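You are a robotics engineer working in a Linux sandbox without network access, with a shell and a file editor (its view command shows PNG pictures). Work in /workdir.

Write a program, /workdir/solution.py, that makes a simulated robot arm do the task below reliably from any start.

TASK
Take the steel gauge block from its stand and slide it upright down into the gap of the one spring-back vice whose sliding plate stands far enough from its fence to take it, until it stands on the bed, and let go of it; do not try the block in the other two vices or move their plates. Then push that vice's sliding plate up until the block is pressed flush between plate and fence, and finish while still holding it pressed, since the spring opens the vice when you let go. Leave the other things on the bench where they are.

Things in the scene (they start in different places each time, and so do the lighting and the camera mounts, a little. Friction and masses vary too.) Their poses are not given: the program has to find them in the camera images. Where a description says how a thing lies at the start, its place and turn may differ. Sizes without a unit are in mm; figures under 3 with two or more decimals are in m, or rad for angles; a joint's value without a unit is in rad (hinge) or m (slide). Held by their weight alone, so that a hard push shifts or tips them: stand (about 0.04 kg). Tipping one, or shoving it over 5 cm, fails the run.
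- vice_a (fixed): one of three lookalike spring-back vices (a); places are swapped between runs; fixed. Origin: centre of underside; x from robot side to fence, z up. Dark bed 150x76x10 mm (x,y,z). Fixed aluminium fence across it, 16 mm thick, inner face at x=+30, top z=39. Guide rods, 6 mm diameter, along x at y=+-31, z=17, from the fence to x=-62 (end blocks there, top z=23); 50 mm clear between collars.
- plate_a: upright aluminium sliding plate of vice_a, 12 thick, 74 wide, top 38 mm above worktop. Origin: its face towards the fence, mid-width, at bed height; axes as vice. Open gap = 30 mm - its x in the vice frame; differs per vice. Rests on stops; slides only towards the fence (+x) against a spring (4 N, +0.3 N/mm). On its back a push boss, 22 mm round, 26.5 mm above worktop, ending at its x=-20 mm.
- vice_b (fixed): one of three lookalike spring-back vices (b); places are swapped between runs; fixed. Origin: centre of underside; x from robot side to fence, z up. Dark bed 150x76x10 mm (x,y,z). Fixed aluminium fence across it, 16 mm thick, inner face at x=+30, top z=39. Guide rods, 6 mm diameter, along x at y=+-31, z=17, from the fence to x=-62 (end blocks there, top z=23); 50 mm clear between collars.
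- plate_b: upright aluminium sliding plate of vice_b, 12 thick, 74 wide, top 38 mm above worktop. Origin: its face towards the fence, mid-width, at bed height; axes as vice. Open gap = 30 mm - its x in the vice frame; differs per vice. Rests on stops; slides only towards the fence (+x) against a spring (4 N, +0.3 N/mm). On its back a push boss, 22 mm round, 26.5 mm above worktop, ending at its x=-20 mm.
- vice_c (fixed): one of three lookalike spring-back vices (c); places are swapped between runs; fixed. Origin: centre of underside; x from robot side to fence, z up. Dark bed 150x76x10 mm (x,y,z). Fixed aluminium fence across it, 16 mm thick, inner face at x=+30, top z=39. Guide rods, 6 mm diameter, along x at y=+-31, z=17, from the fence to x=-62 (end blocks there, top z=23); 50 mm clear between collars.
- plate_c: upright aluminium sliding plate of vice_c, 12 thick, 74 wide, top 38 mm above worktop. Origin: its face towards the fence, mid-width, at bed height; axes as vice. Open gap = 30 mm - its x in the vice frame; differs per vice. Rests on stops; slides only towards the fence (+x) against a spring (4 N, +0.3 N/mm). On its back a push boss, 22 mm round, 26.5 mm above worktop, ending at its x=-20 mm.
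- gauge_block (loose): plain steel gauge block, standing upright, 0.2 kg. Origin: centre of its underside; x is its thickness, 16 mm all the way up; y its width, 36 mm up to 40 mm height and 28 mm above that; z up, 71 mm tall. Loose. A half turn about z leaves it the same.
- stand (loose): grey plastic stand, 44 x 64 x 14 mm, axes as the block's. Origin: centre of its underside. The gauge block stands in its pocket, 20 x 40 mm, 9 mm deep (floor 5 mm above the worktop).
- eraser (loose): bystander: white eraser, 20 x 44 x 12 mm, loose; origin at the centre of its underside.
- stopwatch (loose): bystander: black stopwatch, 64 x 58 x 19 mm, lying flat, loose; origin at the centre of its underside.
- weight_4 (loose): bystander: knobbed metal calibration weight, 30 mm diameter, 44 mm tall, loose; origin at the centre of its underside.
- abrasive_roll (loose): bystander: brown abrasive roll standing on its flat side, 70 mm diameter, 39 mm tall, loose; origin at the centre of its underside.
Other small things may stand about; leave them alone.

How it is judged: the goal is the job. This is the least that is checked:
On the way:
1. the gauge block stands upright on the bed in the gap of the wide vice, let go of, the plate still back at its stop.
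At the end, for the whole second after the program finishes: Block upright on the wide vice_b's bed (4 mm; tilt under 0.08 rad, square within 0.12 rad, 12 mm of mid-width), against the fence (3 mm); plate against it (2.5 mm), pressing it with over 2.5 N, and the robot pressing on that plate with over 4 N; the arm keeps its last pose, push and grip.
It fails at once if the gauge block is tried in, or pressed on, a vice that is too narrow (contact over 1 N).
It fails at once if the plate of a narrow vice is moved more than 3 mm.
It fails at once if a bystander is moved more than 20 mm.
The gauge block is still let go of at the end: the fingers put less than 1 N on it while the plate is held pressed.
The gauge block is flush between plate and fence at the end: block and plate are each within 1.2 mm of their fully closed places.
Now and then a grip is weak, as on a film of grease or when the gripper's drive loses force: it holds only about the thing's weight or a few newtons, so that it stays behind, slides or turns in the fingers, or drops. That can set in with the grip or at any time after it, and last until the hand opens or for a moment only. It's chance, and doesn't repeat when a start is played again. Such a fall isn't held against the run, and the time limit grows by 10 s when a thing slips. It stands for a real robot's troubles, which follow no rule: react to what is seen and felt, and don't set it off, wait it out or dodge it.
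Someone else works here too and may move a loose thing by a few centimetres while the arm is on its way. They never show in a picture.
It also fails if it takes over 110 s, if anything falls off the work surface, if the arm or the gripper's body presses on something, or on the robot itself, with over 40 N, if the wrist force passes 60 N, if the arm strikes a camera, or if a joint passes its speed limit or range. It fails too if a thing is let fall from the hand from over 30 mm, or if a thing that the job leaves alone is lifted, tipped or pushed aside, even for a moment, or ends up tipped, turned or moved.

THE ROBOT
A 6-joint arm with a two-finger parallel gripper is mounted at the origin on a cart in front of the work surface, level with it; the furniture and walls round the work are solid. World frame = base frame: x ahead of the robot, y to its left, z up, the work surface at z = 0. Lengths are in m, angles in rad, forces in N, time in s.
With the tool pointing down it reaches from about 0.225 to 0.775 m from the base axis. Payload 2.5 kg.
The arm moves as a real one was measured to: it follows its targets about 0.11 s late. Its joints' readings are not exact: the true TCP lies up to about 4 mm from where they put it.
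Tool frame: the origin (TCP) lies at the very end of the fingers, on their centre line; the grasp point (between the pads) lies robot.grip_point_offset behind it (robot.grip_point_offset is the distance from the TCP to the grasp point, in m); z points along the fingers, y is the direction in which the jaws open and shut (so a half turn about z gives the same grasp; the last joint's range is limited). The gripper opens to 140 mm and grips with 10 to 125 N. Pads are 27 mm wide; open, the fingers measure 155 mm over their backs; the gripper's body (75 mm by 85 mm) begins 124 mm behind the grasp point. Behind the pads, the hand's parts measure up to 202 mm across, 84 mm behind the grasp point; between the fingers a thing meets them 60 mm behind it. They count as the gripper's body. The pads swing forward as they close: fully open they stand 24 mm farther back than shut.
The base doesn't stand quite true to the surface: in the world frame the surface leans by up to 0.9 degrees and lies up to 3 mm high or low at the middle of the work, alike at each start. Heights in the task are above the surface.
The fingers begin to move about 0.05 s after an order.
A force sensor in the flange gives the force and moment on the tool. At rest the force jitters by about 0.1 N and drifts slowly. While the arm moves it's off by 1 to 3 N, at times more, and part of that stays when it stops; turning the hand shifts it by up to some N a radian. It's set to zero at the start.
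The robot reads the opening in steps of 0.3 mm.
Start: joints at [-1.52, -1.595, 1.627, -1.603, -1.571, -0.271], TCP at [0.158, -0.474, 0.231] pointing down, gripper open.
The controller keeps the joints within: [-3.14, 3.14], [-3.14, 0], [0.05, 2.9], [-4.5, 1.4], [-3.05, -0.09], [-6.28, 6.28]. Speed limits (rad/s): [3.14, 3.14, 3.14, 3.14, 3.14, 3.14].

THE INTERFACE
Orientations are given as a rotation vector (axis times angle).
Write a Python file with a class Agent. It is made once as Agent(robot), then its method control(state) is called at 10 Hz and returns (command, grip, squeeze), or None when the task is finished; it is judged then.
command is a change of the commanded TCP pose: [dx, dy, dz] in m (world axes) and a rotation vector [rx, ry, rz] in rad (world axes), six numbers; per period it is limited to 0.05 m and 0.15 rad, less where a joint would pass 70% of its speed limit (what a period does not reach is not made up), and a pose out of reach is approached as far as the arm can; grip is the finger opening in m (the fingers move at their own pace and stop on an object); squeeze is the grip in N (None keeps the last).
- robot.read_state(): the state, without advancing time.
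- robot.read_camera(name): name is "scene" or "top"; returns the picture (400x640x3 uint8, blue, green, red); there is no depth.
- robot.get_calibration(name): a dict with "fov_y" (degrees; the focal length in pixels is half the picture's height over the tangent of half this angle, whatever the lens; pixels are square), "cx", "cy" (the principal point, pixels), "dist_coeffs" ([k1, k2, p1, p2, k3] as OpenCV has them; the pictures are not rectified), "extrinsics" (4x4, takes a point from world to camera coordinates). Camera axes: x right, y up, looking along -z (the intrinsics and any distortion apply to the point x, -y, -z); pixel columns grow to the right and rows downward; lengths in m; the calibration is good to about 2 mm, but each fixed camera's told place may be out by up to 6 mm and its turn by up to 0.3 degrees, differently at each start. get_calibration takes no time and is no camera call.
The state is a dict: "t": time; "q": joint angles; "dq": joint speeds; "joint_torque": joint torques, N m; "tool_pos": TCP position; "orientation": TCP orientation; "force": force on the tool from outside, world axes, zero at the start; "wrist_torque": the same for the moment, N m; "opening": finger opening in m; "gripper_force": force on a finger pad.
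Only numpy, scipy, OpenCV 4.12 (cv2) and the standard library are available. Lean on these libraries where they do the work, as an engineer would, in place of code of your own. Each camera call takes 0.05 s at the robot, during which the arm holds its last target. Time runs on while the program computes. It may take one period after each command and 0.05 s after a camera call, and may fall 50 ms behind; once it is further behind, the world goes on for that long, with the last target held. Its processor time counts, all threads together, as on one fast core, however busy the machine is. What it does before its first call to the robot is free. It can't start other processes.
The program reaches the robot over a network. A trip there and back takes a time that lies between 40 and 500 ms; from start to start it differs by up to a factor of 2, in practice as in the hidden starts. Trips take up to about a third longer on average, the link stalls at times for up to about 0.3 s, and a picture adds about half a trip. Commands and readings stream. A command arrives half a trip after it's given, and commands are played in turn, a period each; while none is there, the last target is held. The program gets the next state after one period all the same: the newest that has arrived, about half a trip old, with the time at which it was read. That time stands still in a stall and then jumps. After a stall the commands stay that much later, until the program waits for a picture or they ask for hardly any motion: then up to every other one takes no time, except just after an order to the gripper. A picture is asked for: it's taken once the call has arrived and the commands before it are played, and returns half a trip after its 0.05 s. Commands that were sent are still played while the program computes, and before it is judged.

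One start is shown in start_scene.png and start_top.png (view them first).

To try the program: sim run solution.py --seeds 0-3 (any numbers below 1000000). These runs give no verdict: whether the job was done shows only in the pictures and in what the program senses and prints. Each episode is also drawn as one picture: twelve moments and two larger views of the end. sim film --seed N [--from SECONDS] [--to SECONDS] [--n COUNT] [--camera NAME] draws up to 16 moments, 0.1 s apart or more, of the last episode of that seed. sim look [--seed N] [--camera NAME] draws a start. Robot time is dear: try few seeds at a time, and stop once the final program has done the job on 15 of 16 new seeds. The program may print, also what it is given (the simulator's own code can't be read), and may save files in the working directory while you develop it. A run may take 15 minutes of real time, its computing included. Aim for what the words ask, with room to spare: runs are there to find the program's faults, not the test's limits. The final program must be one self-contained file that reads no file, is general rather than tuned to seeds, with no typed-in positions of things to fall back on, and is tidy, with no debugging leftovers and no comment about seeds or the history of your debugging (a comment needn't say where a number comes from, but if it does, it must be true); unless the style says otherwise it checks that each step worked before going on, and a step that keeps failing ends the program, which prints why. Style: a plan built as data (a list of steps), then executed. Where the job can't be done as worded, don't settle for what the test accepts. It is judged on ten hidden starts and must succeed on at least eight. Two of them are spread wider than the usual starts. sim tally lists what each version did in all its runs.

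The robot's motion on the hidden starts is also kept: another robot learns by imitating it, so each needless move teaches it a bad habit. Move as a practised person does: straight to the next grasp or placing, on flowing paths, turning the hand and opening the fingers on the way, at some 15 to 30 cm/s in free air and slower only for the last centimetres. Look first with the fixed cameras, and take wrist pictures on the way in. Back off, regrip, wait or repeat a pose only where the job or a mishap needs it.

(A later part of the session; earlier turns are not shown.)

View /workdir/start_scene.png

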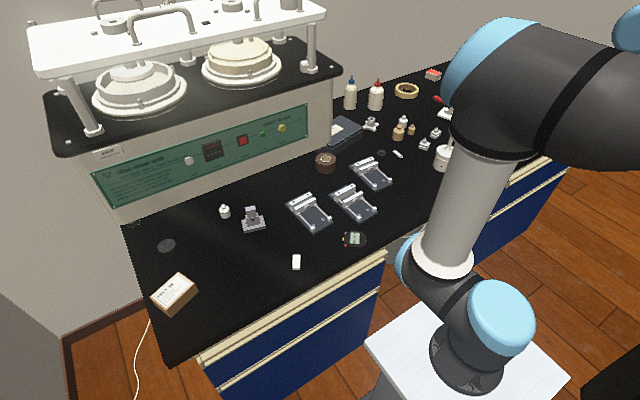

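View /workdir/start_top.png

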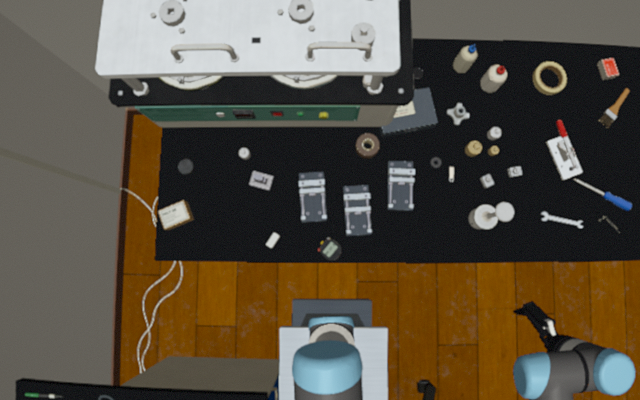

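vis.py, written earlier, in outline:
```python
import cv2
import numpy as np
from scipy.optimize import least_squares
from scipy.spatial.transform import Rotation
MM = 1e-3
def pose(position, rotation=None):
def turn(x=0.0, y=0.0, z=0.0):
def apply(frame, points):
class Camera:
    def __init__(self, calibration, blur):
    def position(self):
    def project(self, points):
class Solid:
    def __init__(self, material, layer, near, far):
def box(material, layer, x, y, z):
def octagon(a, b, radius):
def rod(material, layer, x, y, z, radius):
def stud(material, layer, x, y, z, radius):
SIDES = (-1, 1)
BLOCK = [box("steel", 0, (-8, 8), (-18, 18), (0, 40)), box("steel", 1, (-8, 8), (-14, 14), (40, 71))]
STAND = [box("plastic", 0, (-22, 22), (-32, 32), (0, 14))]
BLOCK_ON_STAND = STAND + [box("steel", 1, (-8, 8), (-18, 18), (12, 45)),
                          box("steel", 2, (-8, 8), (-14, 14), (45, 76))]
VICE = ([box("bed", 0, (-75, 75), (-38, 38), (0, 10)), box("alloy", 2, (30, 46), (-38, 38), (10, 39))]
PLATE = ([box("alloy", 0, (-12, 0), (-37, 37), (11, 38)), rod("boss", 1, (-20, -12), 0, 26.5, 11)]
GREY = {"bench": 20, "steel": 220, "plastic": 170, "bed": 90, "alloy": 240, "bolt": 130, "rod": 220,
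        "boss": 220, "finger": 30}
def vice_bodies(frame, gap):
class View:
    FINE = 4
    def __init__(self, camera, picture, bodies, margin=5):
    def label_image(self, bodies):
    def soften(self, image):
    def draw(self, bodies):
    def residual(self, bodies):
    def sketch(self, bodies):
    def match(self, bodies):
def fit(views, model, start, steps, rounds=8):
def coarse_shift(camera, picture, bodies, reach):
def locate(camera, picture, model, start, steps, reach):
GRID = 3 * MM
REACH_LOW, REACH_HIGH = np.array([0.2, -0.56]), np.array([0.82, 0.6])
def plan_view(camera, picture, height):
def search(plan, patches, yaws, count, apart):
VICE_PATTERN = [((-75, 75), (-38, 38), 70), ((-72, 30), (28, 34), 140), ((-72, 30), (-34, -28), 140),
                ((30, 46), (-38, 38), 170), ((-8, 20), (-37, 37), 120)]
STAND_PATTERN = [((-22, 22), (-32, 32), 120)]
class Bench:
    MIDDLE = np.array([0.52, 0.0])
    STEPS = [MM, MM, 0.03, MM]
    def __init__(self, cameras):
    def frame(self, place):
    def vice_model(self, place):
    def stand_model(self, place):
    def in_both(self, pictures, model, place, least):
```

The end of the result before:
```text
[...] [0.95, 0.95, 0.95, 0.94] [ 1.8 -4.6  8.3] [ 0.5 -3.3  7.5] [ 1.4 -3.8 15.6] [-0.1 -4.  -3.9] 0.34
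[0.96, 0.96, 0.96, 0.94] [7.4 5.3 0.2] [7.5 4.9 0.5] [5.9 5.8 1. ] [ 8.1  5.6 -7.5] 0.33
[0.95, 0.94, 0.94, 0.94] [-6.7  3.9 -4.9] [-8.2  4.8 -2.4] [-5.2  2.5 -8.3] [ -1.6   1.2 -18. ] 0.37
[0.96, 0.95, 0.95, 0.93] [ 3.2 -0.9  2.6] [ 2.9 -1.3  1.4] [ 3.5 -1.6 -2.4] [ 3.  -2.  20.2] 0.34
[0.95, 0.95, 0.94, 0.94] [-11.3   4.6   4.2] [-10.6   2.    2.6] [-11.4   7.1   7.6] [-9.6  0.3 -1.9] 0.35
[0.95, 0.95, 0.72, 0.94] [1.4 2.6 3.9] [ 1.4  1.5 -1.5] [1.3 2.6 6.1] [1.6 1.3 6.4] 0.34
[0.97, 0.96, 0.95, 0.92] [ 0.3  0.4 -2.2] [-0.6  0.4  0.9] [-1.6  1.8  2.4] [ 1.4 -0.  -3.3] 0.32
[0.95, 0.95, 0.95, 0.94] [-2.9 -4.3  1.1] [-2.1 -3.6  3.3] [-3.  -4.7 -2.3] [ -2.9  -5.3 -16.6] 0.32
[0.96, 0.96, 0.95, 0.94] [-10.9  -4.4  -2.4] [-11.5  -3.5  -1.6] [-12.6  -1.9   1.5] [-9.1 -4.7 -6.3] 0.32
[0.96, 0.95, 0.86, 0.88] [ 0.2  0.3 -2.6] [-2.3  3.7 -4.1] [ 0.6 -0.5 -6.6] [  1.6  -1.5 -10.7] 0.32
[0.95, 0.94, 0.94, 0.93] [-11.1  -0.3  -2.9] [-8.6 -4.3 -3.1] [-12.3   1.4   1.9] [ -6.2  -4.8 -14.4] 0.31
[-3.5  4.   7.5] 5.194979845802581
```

```bash
cd /workdir; cat >> vis.py <<'E'

    def reconcile(self, things):
        """Correct the cameras and the surface, within their tolerances, until both cameras agree."""
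        names, mark = list(self.cameras), [0, 0, 25 * MM]
        told = [self.cameras[name].from_world for name in names]
        seen = [self.cameras[name].project([apply(self.frame(t[name]), mark) for t in things]) for name in names]
        spread = np.r_[np.tile([3 * MM] * 3 + [0.0027] * 3, 2), 2 * MM, 0.007, 0.007]

        def errors(values):
            changes, shifts = values[:15] * spread, values[15:].reshape(-1, 2) * MM
            self.plane = changes[12:]
            for name, frame, change in zip(names, told, changes[:12].reshape(2, 6)):
                self.cameras[name].from_world = pose(change[:3], turn(*change[3:])) @ frame
            for thing, shift in zip(things, shifts):
                thing["place"] = np.r_[thing["top"][:2] + shift, (thing["top"][2:] + thing["scene"][2:]) / 2]
            marks = [apply(self.frame(thing["place"]), mark) for thing in things]
            misses = [self.cameras[name].project(marks) - pixels for name, pixels in zip(names, seen)]
            return np.r_[np.ravel(misses) / 0.1, values[:15]]

        return errors(least_squares(errors, np.zeros(15 + 2 * len(things)), method="lm").x)
E
cat > mot.py <<'E'
from collections import namedtuple
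from scipy.spatial.transform import Slerp
PERIOD = 0.1
Via = namedtuple("Via", "frame speed blend opening", defaults=(0.0, None))
DOWN = np.diag([1.0, -1.0, -1.0])


def trajectory(start, vias, acceleration=0.6, turn_rate=1.0):
    """Poses, a period apart, through the vias with rounded corners; each comes with the via it heads for."""
    corners = np.array([start[:3, 3]] + [via.frame[:3, 3] for via in vias])
    rotations = Rotation.from_matrix([start[:3, :3]] + [via.frame[:3, :3] for via in vias])
    angles = (rotations[:-1].inv() * rotations[1:]).magnitude()
    lengths = np.maximum(np.linalg.norm(np.diff(corners, axis=0), axis=1), 0.05 * angles + 1e-6)
    marks = np.r_[0, np.cumsum(lengths)]
    s = np.linspace(0, marks[-1], 400)
    points = np.stack([np.interp(s, marks, axis) for axis in corners.T], 1)
    headings = np.diff(corners, axis=0) / lengths[:, None]
    for i, via in enumerate(vias[:-1]):
        blend = max(min(via.blend, lengths[i], lengths[i + 1]), 1e-6)
        bulge = np.clip(blend - np.abs(s - marks[i + 1]), 0, None) ** 2 / (4 * blend)
        points += np.outer(bulge, headings[i + 1] - headings[i])
    leg = lambda at: np.clip(np.searchsorted(marks, at) - 1, 0, len(vias) - 1)
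    limits = np.minimum([via.speed for via in vias], turn_rate * lengths / (angles + 1e-9))
    bend = np.linalg.norm(np.gradient(np.gradient(points, s, axis=0), s, axis=0), axis=1)
    square = np.minimum(limits[leg(s)] ** 2, 2 * acceleration / (bend + 1e-9))
    square[[0, -1]] = 0
    speed = np.sqrt(np.min(square + 2 * acceleration * np.abs(s - s[:, None]), axis=1))
    times = np.r_[0, np.cumsum(2 * np.diff(s) / (speed[1:] + speed[:-1]))]
    at = np.interp(np.linspace(0, times[-1], int(np.ceil(times[-1] / PERIOD)) + 1)[1:], times, s)
    positions = np.stack([np.interp(at, s, axis) for axis in points.T], 1)
    turns = Slerp(marks, rotations)(np.minimum(at, marks[-1])).as_matrix()
    return [(pose(p, r), vias[i]) for p, r, i in zip(positions, turns, leg(at))]


class Arm:
    """Streams commands; its generator methods yield one command a period."""

    def __init__(self, state):
        self.history = [state]
        self.target = self.frame
        self.opening, self.squeeze = state["opening"], 40.0

    @property
    def state(self):
        return self.history[-1]

    @property
    def frame(self):
        return pose(self.state["tool_pos"], turn(*self.state["orientation"]))

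    def command(self, target):
        spin = Rotation.from_matrix(target[:3, :3] @ self.target[:3, :3].T).as_rotvec()
        change = np.r_[target[:3, 3] - self.target[:3, 3], spin]
        self.target = target
        return change, self.opening, self.squeeze

    def move(self, *vias):
        for frame, via in trajectory(self.target, vias):
            if via.opening is not None:
                self.opening = via.opening
            yield self.command(frame)

    def hold(self, periods):
        for _ in range(periods):
            yield self.command(self.target)
E
cat > exp1.py <<'E'
import pickle,time
class Agent:
    def __init__(s,robot):
        s.r=robot; s.cal={n:robot.get_calibration(n) for n in('top','scene')}
        s.B=Bench({n:Camera(s.cal[n],b) for n,b in(('top',.7),('scene',.4))})
        s.arm=Arm(robot.read_state()); s.log=[];s.pics=[];s.g=s.run()
    def pic(s,tag):
        im={n:s.r.read_camera(n) for n in('top','scene')}
        s.pics.append((tag,im,s.r.read_state(),s.arm.target));return im
    def run(s):
        B,A=s.B,s.arm
        V,S=B.find_things(s.pic('start'));print(B.reconcile(V+S).round(1),B.plane)
        v=max(V,key=lambda t:t['place'][3])['place'];F=B.frame(S[0]['place']);W=B.frame(v)
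        at=lambda F,x,y,z:F@pose(np.array([x,y,z])*MM,DOWN)
        yield from A.move(Via(at(F,0,0,100),.3,0,.06));yield from A.hold(3)
        s.pic('pre')
        yield from A.move(Via(at(F,0,0,51),.1));yield from A.hold(3)
        s.pic('at')
        A.opening=0.0;yield from A.hold(14)
        s.pic('grip')
        yield from A.move(Via(at(F,0,0,125),.15,.04),Via(at(W,18,0,125),.25,.03),Via(at(W,18,0,97),.1));yield from A.hold(3)
        s.pic('hover');yield from A.hold(8)
        pickle.dump(dict(cal=s.cal,pics=s.pics,log=s.log),open('/workdir/data/e_%d.pkl'%(s.cal['top']['extrinsics'][2,3]*-1e6),'wb'))
    def control(s,st):
        s.arm.history.append(st);c=next(s.g,None);s.log.append((st,s.arm.target,s.arm.opening));return c
E
cat vis.py mot.py exp1.py > e.py; sim run e.py --seeds 0-3; ls data/e_*
cat > v3.py <<'E'
import pickle,glob,cv2,numpy as np
from vis import *
rows=[]
for f in sorted(glob.glob('data/e_*')):
    d=pickle.load(open(f,'rb'));r=[]
    for k,n in[(1,'scene'),(2,'scene'),(3,'scene'),(4,'scene'),(4,'top')]:
        tag,im,st,T=d['pics'][k];u=Camera(d['cal'][n],1).project(st['tool_pos']).astype(int)
        c=im[n][u[1]-50:u[1]+40,u[0]-45:u[0]+45]
        r.append(cv2.resize((255*(c/255.)**.6).astype('u1'),None,fx=4,fy=4,interpolation=cv2.INTER_CUBIC))
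    rows.append(np.hstack(r))
cv2.imwrite('pics/z0.png',np.vstack(rows))
cv2.imwrite('pics/z1.png',np.vstack([np.hstack(list(d['pics'][k][1].values())) for k in(1,4)]))
E
python3 v3.py
```

View /workdir/pics/z0.png

View /workdir/pics/z1.png

```text
seed 0: ran (18.17 s, 0.36 s of it while the program computed)
  peaks (forces smoothed over 0.04 s; joint_speed as a share of its limit): {'wrist_N': 5.34, 'joint_speed': 0.3}
  printed:
    [ 0.3  0.1 -0.1  0.2 -0.2 -0.1  0.  -0.2 -0.4  0.1 -0.1 -0.3  0.3 -0.1
      0.1  0.2 -0.3 -0.5 -0.3  0.6 -0.3 -0.1  0.6  0.6  0.4 -1.   0.5  0.2
     -0.3 -0.6  0.9] [-0.00051513 -0.00414001  0.00608798]
seed 1: ran (20.37 s, 0.35 s of it while the program computed)
  peaks (forces smoothed over 0.04 s; joint_speed as a share of its limit): {'wrist_N': 4.67, 'joint_speed': 0.29}
  printed:
    [-0.6  0.2 -0.1 -0.3  0.2  0.1  0.6 -0.   0.4 -0.6  0.3  0.3 -0.2 -0.
     -0.4  0.3 -0.4  0.6 -1.  -0.7 -0.9  0.1 -0.   0.2  1.3 -0.1 -0.  -0.1
     -0.1 -0.   1. ] [-2.26991076e-04 -6.06446081e-05  6.94647728e-03]
seed 2: ran (19.16 s, 0.39 s of it while the program computed)
  peaks (forces smoothed over 0.04 s; joint_speed as a share of its limit): {'wrist_N': 5.04, 'joint_speed': 0.27}
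  printed:
    [ 0.2  0.4 -0.6  0.2 -0.2 -0.3  0.6 -0.2 -0.3 -0.3  0.4 -0.6  0.4  0.2
     -0.4  0.5  0.1 -0.4 -0.9  0.4  0.1  0.2  0.   1.5  1.2 -1.5 -0.3  0.
     -0.6 -0.   1.1] [-0.00123926 -0.00026538  0.00736689]
seed 3: ran (19.37 s, 0.33 s of it while the program computed)
  peaks (forces smoothed over 0.04 s; joint_speed as a share of its limit): {'wrist_N': 5.06, 'joint_speed': 0.26}
  printed:
    [ 0.1  0.   0.1  0.1 -0.3 -0.2  0.1  0.1 -0.1  0.1 -0.2 -0.1  0.4  0.
     -0.1 -0.1  0.4  0.2 -0.3 -0.3  0.5  0.  -0.5  0.4  0.4 -0.3 -0.5 -0.
     -0.2  0.   0.1] [-3.71769029e-04  4.19848985e-06  9.26022737e-04]
seed 0 drawn, picture: /workdir/pics/film_20_0.png
seed 1 drawn, picture: /workdir/pics/film_20_1.png
seed 2 drawn, picture: /workdir/pics/film_20_2.png
seed 3 drawn, picture: /workdir/pics/film_20_3.png
4 run
data/e_1288510.pkl
data/e_1297395.pkl
data/e_1316219.pkl
data/e_1316634.pkl
```

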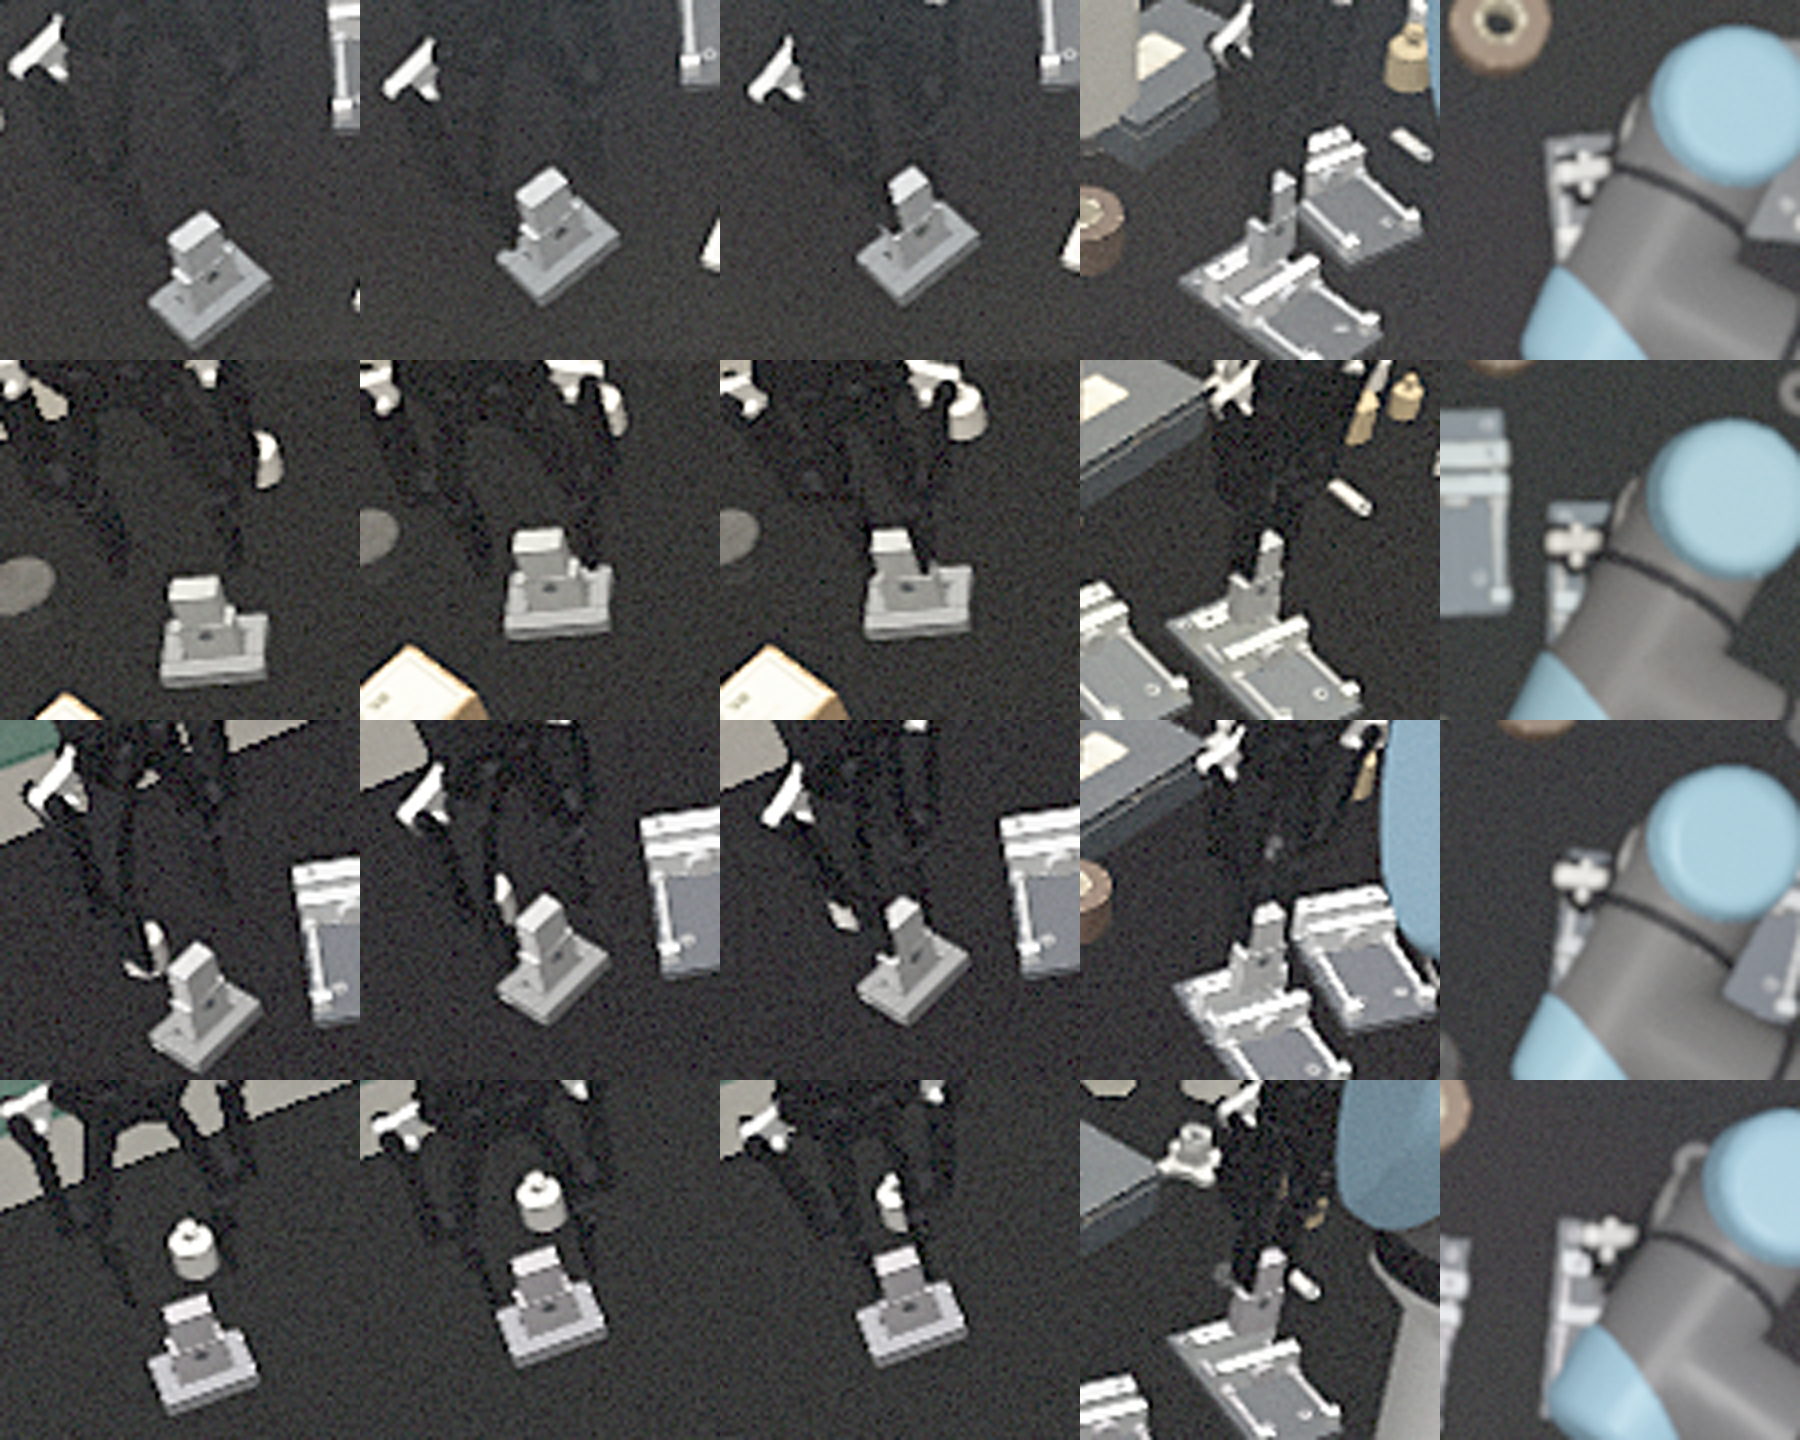

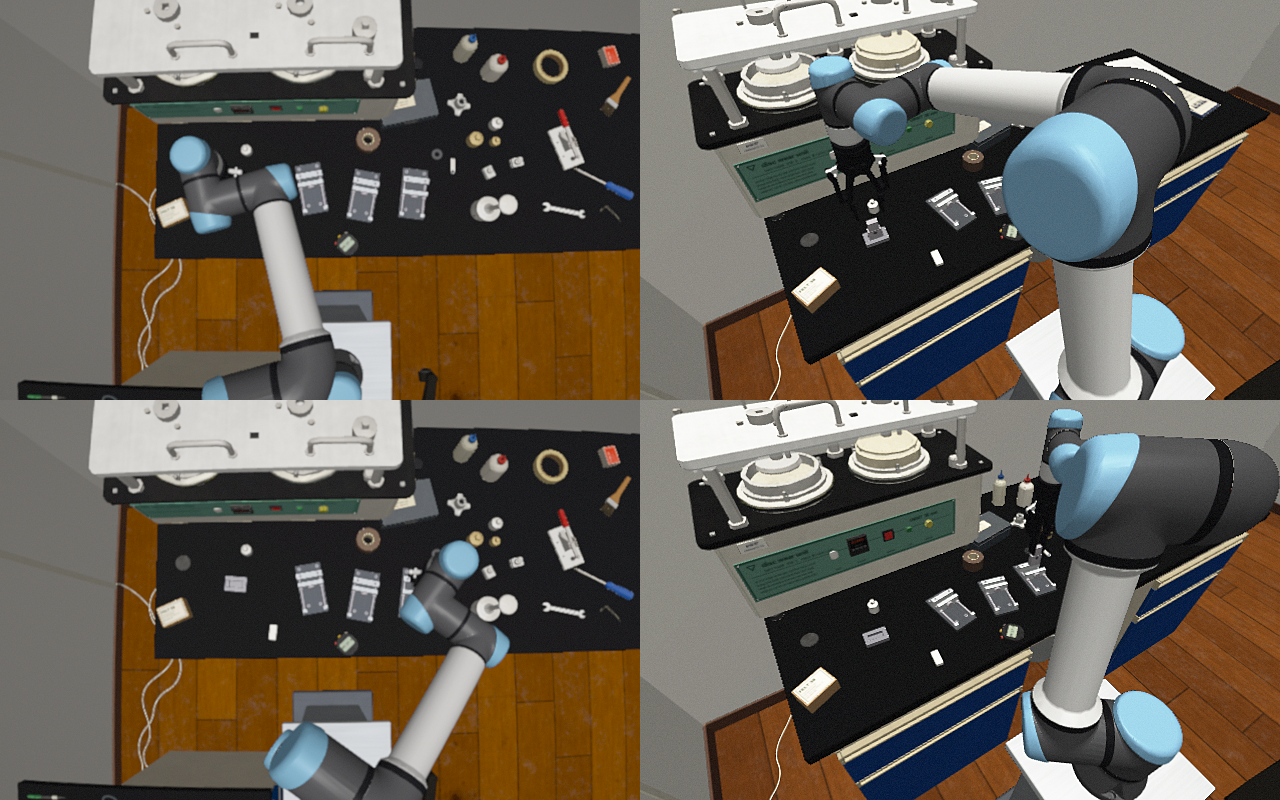

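```bash
cd /workdir; cat > cov.py <<'E'
import pickle,glob,numpy as np
from vis import *
np.set_printoptions(precision=2,suppress=True,linewidth=200)
def fk(q):
    T=np.diag([-1.,-1,1,1])*1 if FL else np.eye(4)
    for t,d,a,al in zip(q,[.1625,0,0,.1333,.0997,.0996],[0,-.425,-.3922,0,0,0],np.array([1,0,0,1,-1,0])*np.pi/2):
        T=T@pose([0,0,d],turn(z=t))@pose([a,0,0],turn(x=al))
    return T
FL=1
for f in sorted(glob.glob('data/e_*')):
    d=pickle.load(open(f,'rb'));P=d['pics'];S=[p[2] for p in P]
    TT=np.linalg.inv(fk(S[1]['q']))@pose(S[1]['tool_pos'],turn(*S[1]['orientation']));print(TT[:3,3]*1000)
    cams={n:Camera(d['cal'][n],1) for n in('top','scene')};told={n:cams[n].from_world for n in cams}
    sig=np.r_[np.tile([.003]*3+[.0027]*3,2),.002,.007,.007,[.002]*6,[.05]*8]
    base=np.array([S[2]['tool_pos'][:2],S[4]['tool_pos'][:2],[.56,.1],[.52,-.05]])
    def h(v):
        v=v*sig;o={}
        for i,n in enumerate(cams):cams[n].from_world=pose(v[6*i:6*i+3],turn(*v[6*i+3:6*i+6]))@told[n]
        xy=base+v[21:].reshape(4,2);X=np.c_[xy,.025+v[12]+(xy-[.52,0])@v[13:15]]
        o['obj']=np.r_[cams['top'].project(X),cams['scene'].project(X)].ravel()/.1
        H=[fk(s['q']+v[15:21])@TT for s in S]
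        b=apply(np.linalg.inv(H[3]),X[0]);b[1]=0;w=apply(H[4],b)
        o['blk']=cams['scene'].project(w)/.2
        for k,nm in((0,'0'),(1,'p'),(4,'h')):
            for n in cams:
                o['cap'+n[0]+nm]=cams[n].project(apply(H[k],[0,0,-.42]))/.4
                o['kn'+n[0]+nm]=cams[n].project(apply(H[k],[0,0,-.14]))/.3
        return o,np.r_[(w-X[1])@H[4][:3,:3],(H[4][:3,3]-X[1])@H[4][:3,:3]]*1000
    o0,y0=h(np.zeros(29));D=[h(e*1e-3) for e in np.eye(29)]
    G=np.array([(y-y0)*1e3 for _,y in D]).T
    for use in['obj','obj blk','obj capt0','obj capt0 capth','obj capt0 captp capth','obj capt0 captp capth capsp','obj blk capt0 capth','obj blk capt0 captp capth','obj knsp knsh','obj kntp knth']:
        J=np.vstack([np.array([(o[k]-o0[k])*1e3 for o,_ in D]).T for k in use.split()])
        print('%-32s'%use,np.sqrt(np.diag(G@np.linalg.inv(np.eye(29)+J.T@J)@G.T)))
for st,T,op in d['log'][25:]: print('%.2f'%st['t'],st['tool_pos']*1000,T[:3,3]*1000,st['force'],op,round(st['opening']*1000,1),round(st['gripper_force'],1))
E
python3 cov.py
```

View /workdir/pics/film_20_2.png

```text
[ -0.71  -0.05 243.7 ]
obj                              [1.39 3.48 1.88 3.48 3.48 2.48]
obj blk                          [1.1  1.28 1.44 3.38 1.28 2.47]
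obj capt0                        [1.25 2.18 1.87 2.55 2.18 2.46]
obj capt0 capth                  [1.01 1.62 1.75 1.88 1.62 2.45]
obj capt0 captp capth            [0.9  1.5  1.72 1.83 1.5  2.44]
obj capt0 captp capth capsp      [0.88 1.42 1.59 1.63 1.42 1.75]
obj blk capt0 capth              [0.75 0.89 1.08 1.86 0.89 2.43]
obj blk capt0 captp capth        [0.69 0.84 1.04 1.79 0.84 2.4 ]
obj knsp knsh                    [1.2  1.68 1.67 1.68 1.68 1.95]
obj kntp knth                    [0.98 0.98 1.74 0.98 0.98 2.41]
[ -0.54   0.46 243.71]
obj                              [2.56 3.45 2.39 3.47 3.45 2.49]
obj blk                          [1.27 1.25 1.6  3.14 1.25 2.47]
obj capt0                        [2.25 2.02 2.38 2.55 2.02 2.46]
obj capt0 capth                  [1.74 1.57 2.23 1.92 1.57 2.45]
obj capt0 captp capth            [1.44 1.42 2.17 1.83 1.42 2.44]
obj capt0 captp capth capsp      [1.42 1.35 1.88 1.64 1.35 1.77]
obj blk capt0 capth              [0.92 0.84 1.17 1.85 0.84 2.42]
obj blk capt0 captp capth        [0.86 0.8  1.12 1.77 0.8  2.4 ]
obj knsp knsh                    [1.67 1.59 2.1  1.74 1.59 1.91]
obj kntp knth                    [1.13 0.99 2.2  0.99 0.99 2.4 ]
[ -0.67  -0.24 243.71]
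obj                              [1.92 3.43 1.9  3.53 3.43 2.47]
obj blk                          [1.47 1.21 1.63 3.43 1.21 2.47]
obj capt0                        [1.28 1.99 1.9  2.59 1.99 2.45]
obj capt0 capth                  [1.1  1.56 1.79 1.96 1.56 2.44]
obj capt0 captp capth            [0.94 1.41 1.75 1.89 1.41 2.43]
obj capt0 captp capth capsp      [0.83 1.33 1.58 1.68 1.33 1.73]
obj blk capt0 capth              [1.04 0.92 1.27 1.95 0.92 2.41]
obj blk capt0 captp capth        [0.91 0.86 1.19 1.87 0.86 2.39]
obj knsp knsh                    [1.31 1.38 1.71 1.91 1.38 1.95]
obj kntp knth                    [1.05 0.97 1.79 1.   0.97 2.4 ]
[ -0.69   0.15 243.71]
obj                              [1.88 3.59 2.35 3.6  3.59 2.69]
obj blk                          [1.52 1.36 1.72 3.5  1.36 2.65]
obj capt0                        [1.73 2.03 2.34 2.53 2.03 2.66]
obj capt0 capth                  [1.39 1.59 2.22 1.87 1.59 2.64]
obj capt0 captp capth            [1.12 1.46 2.17 1.81 1.46 2.63]
obj capt0 captp capth capsp      [1.11 1.37 1.87 1.68 1.37 1.92]
obj blk capt0 capth              [1.03 0.93 1.28 1.87 0.93 2.57]
obj blk capt0 captp capth        [0.87 0.84 1.19 1.79 0.84 2.54]
obj knsp knsh                    [1.68 1.63 2.01 2.   1.63 2.02]
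obj kntp knth                    [1.13 1.03 2.2  1.02 1.03 2.6 ]
3.93 [389.25 -40.87 157.33] [479.04 129.37 128.24] [-0.12  0.16  0.27] 0.06 60.0 0.0
4.02 [400.65 -19.45 153.7 ] [492.72 155.1  123.85] [ 0.52 -1.39 -0.63] 0.06 60.0 0.0
4.12 [414.31   6.27 149.34] [506.4  180.84 119.46] [ 0.05 -1.03 -0.55] 0.06 60.0 0.0
4.23 [430.24  36.31 144.25] [520.08 206.58 115.07] [ 0.4   0.11 -1.34] 0.06 60.0 0.0
4.33 [442.77  59.9  140.24] [533.75 232.3  110.69] [-0.64 -1.24 -1.94] 0.06 60.0 0.0
4.42 [456.44  85.64 135.88] [545.85 255.06 106.8 ] [-0.85  0.09 -0.38] 0.06 60.0 0.0
4.53 [471.25 113.55 131.14] [555.26 272.76 103.79] [-2.13  0.27 -1.9 ] 0.06 60.0 0.0
4.63 [484.93 139.31 126.77] [561.97 285.39 101.63] [-2.32  0.62 -0.72] 0.06 60.0 0.0
4.73 [498.61 165.06 122.39] [565.98 292.92 100.35] [-0.74  0.28 -1.55] 0.06 60.0 0.0
4.82 [510.02 186.52 118.75] [567.36 295.52  99.9 ] [-1.84  0.78 -0.98] 0.06 60.0 0.0
4.92 [523.7  212.28 114.37] [567.36 295.52  99.9 ] [-1.26 -0.23 -1.85] 0.06 60.0 0.0
5.01 [535.66 235.   110.43] [567.36 295.52  99.9 ] [-0.1  -0.4  -0.59] 0.06 60.0 0.0
5.12 [547.88 258.33 106.34] [567.36 295.52  99.9 ] [ 0.   -0.72 -0.91] 0.06 60.0 0.0
5.22 [556.51 274.89 103.4 ] [567.36 295.53  97.26] [-1.28 -0.95 -1.09] 0.06 60.0 0.0
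6.72 [567.36 295.52  99.9 ] [567.36 295.53  89.47] [-0.54 -0.27 -0.8 ] 0.06 60.0 0.0
6.83 [567.36 295.52  99.9 ] [567.36 295.54  80.09] [-0.8  -0.35 -0.93] 0.06 60.0 0.0
6.91 [567.36 295.52  99.9 ] [567.36 295.55  70.71] [-0.67 -0.53 -0.48] 0.06 60.0 0.0
7.00 [567.36 295.52  99.9 ] [567.36 295.56  61.33] [-0.51 -0.49 -0.64] 0.06 60.0 0.0
7.10 [567.42 295.54  99.55] [567.36 295.57  53.54] [-0.74 -0.28 -0.32] 0.06 60.0 0.0
7.18 [567.38 295.53  98.01] [567.36 295.57  50.9 ] [-0.81 -0.11 -0.61] 0.06 60.0 0.0
7.28 [567.52 295.58  93.61] [567.36 295.57  50.9 ] [-0.9  -0.94  0.07] 0.06 60.0 0.0
7.40 [567.47 295.57  84.04] [567.36 295.57  50.9 ] [-1.56  0.02 -0.94] 0.06 60.0 0.0
7.50 [567.42 295.57  74.73] [567.36 295.57  50.9 ] [-0.11 -0.41 -0.45] 0.06 60.0 0.0
7.62 [567.38 295.56  63.9 ] [567.36 295.57  50.9 ] [-1.35 -0.08 -0.77] 0.0 60.0 0.0
9.07 [567.36 295.57  50.9 ] [567.36 295.57  50.9 ] [-1.09  0.16 -0.75] 0.0 60.0 0.0
9.19 [567.36 295.58  50.9 ] [567.36 295.57  50.9 ] [-1.14 -0.34 -0.62] 0.0 60.0 0.0
9.30 [567.37 295.57  50.9 ] [567.36 295.57  50.9 ] [-1.19  0.09 -0.43] 0.0 60.0 0.0
9.39 [567.37 295.57  50.9 ] [567.36 295.57  50.9 ] [-1.13 -0.09 -0.86] 0.0 60.0 0.0
9.47 [567.36 295.56  50.9 ] [567.36 295.57  50.9 ] [-1.1  -0.28 -0.76] 0.0 52.2 0.0
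9.59 [567.53 295.67  51.11] [567.36 295.57  50.9 ] [-2.34 -0.4   0.62] 0.0 26.1 39.6
9.70 [567.54 295.66  51.14] [567.36 295.57  50.9 ] [-1.72  0.36  1.32] 0.0 26.1 40.0
9.80 [567.55 295.66  51.14] [567.36 295.57  50.9 ] [-1.14  0.27  1.29] 0.0 26.1 40.0
9.88 [567.55 295.66  51.15] [567.36 295.57  50.9 ] [-1.2   0.24  1.67] 0.0 26.1 40.0
9.97 [567.55 295.66  51.15] [567.36 295.57  50.9 ] [-0.95  0.18  1.11] 0.0 26.1 40.0
10.09 [567.55 295.66  51.15] [567.36 295.57  50.9 ] [-1.23  0.42  1.64] 0.0 26.1 40.0
10.19 [567.55 295.66  51.15] [567.36 295.57  50.9 ] [-1.21  0.57  1.34] 0.0 26.1 40.0
10.28 [567.55 295.67  51.15] [567.36 295.57  50.9 ] [-1.39  0.49  1.63] 0.0 26.1 40.0
10.37 [567.55 295.67  51.15] [567.36 295.57  53.82] [-1.4   0.58  1.09] 0.0 26.1 40.0
11.90 [567.56 295.66  51.15] [567.36 295.56  62.44] [-1.36  0.24  1.14] 0.0 26.1 40.0
11.99 [567.55 295.66  51.15] [567.36 295.55  76.25] [-1.07  0.46  1.31] 0.0 26.1 40.0
12.09 [567.55 295.66  51.15] [567.35 295.3   90.73] [-1.14  0.51  1.36] 0.0 26.1 40.0
12.18 [567.55 295.66  51.15] [567.27 292.83 102.96] [-1.47  0.42  1.4 ] 0.0 26.1 40.0
12.28 [567.4  295.61  51.26] [567.09 287.65 112.49] [-1.45  0.04 -3.01] 0.0 26.1 39.6
12.38 [567.11 295.5   52.93] [566.78 278.86 119.85] [-1.39  0.18 -3.61] 0.0 26.1 39.6
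12.52 [566.99 295.44  62.15] [566.19 261.95 124.59] [-1.4 -0.4 -4.3] 0.0 26.1 39.6
12.58 [567.15 295.47  70.11] [565.35 237.74 124.85] [-0.73  0.32 -4.21] 0.0 26.1 39.6
12.68 [567.22 295.33  82.04] [564.5  213.25 124.83] [-1.12  0.37 -3.43] 0.0 26.1 39.6
12.78 [567.26 294.08  95.25] [563.65 188.76 124.8 ] [-1.19  0.49 -2.84] 0.0 26.1 39.6
12.91 [567.09 288.63 109.5 ] [562.8  164.27 124.78] [-0.09  1.02 -3.5 ] 0.0 26.1 39.6
12.99 [566.85 282.17 116.27] [561.95 139.78 124.76] [-1.23  2.15 -2.89] 0.0 26.1 39.6
13.10 [566.41 267.49 122.39] [561.1  115.29 124.74] [-1.46  1.39 -2.37] 0.0 26.1 39.6
13.21 [565.73 245.5  124.39] [560.25  90.8  124.71] [-2.15  1.55 -2.86] 0.0 26.1 39.6
13.28 [565.11 227.63 124.59] [559.4   66.31 124.69] [-1.6  -1.13 -2.66] 0.0 26.1 39.6
13.38 [564.26 203.4  124.62] [558.55  41.82 124.67] [-0.75 -3.48 -1.62] 0.0 26.1 39.6
13.50 [563.43 179.74 124.63] [557.7   17.33 124.64] [-0.18  2.27 -3.22] 0.0 26.1 39.6
13.61 [562.54 154.2  124.58] [556.85  -7.16 124.62] [-1.6  -0.19 -5.02] 0.0 26.1 39.6
13.72 [561.65 127.77 124.56] [556.   -31.64 124.6 ] [-2.36 -0.57 -3.56] 0.0 26.1 39.6
13.77 [561.23 115.54 124.55] [555.15 -56.13 124.58] [-2.44 -1.13 -1.36] 0.0 26.1 39.6
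13.88 [560.31  89.02 124.52] [554.3  -80.62 124.55] [-2.   -1.24 -3.13] 0.0 26.1 39.6
13.99 [559.32  60.47 124.49] [ 553.44 -105.11  124.53] [-2.02  0.32 -2.58] 0.0 26.1 39.6
14.12 [558.29  29.88 124.51] [ 552.59 -129.6   124.51] [-2.88  0.68 -3.17] 0.0 26.1 39.6
14.21 [557.48   7.45 124.44] [ 551.74 -154.09  124.49] [-1.98 -0.15 -2.81] 0.0 26.1 39.6
14.30 [556.7  -14.98 124.42] [ 550.89 -178.58  124.46] [-0.63  1.1  -2.94] 0.0 26.1 39.6
14.42 [555.7  -43.53 124.39] [ 550.05 -202.97  124.44] [-1.02  0.15 -2.74] 0.0 26.1 39.6
14.52 [554.85 -68.   124.37] [ 549.36 -222.65  123.54] [-1.78  0.75 -2.74] 0.0 26.1 39.6
14.57 [554.35 -82.27 124.35] [ 549.01 -232.86  118.95] [-1.78 -0.59 -3.08] 0.0 26.1 39.6
14.65 [ 553.73 -100.63  124.34] [ 548.84 -237.62  113.51] [-1.   -0.97 -2.58] 0.0 26.1 39.6
14.79 [ 552.54 -135.31  124.29] [ 548.74 -240.44  106.53] [-1.29 -0.21 -3.07] 0.0 26.1 39.6
14.92 [ 551.47 -165.9   124.28] [ 548.71 -241.49   99.25] [-1.85 -1.13 -4.13] 0.0 26.1 39.6
15.01 [ 550.69 -188.26  124.26] [ 548.7  -241.56   96.4 ] [-1.99 -1.4  -3.36] 0.0 26.1 39.6
15.12 [ 549.83 -212.    123.68] [ 548.7  -241.56   96.4 ] [ 0.06 -1.33 -1.72] 0.0 26.1 39.6
15.21 [ 549.26 -225.88  121.13] [ 548.7  -241.56   96.4 ] [-2.47 -0.81 -2.01] 0.0 26.1 39.6
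15.31 [ 548.86 -234.2   116.42] [ 548.7  -241.56   96.4 ] [-2.09 -0.28 -2.92] 0.0 26.1 39.6
15.42 [ 548.66 -238.72  109.69] [ 548.7  -241.56   96.4 ] [-0.77 -0.16 -3.03] 0.0 26.1 39.6
16.93 [ 548.57 -241.46   96.17] [ 548.7  -241.56   96.4 ] [-0.07  0.07 -2.21] 0.0 26.1 39.6
17.03 [ 548.57 -241.46   96.16] [ 548.7  -241.56   96.4 ] [-0.16  0.15 -2.23] 0.0 26.1 39.6
17.13 [ 548.57 -241.47   96.17] [ 548.7  -241.56   96.4 ] [-0.55  0.01 -2.43] 0.0 26.1 39.6
17.23 [ 548.57 -241.46   96.16] [ 548.7  -241.56   96.4 ] [ 0.12 -0.15 -2.01] 0.0 26.1 39.6
17.33 [ 548.57 -241.46   96.16] [ 548.7  -241.56   96.4 ] [-0.25 -0.02 -2.49] 0.0 26.1 39.6
17.43 [ 548.57 -241.46   96.17] [ 548.7  -241.56   96.4 ] [-0.27 -0.11 -2.05] 0.0 26.1 39.6
17.53 [ 548.57 -241.46   96.16] [ 548.7  -241.56   96.4 ] [-0.25 -0.15 -2.19] 0.0 26.1 39.6
```

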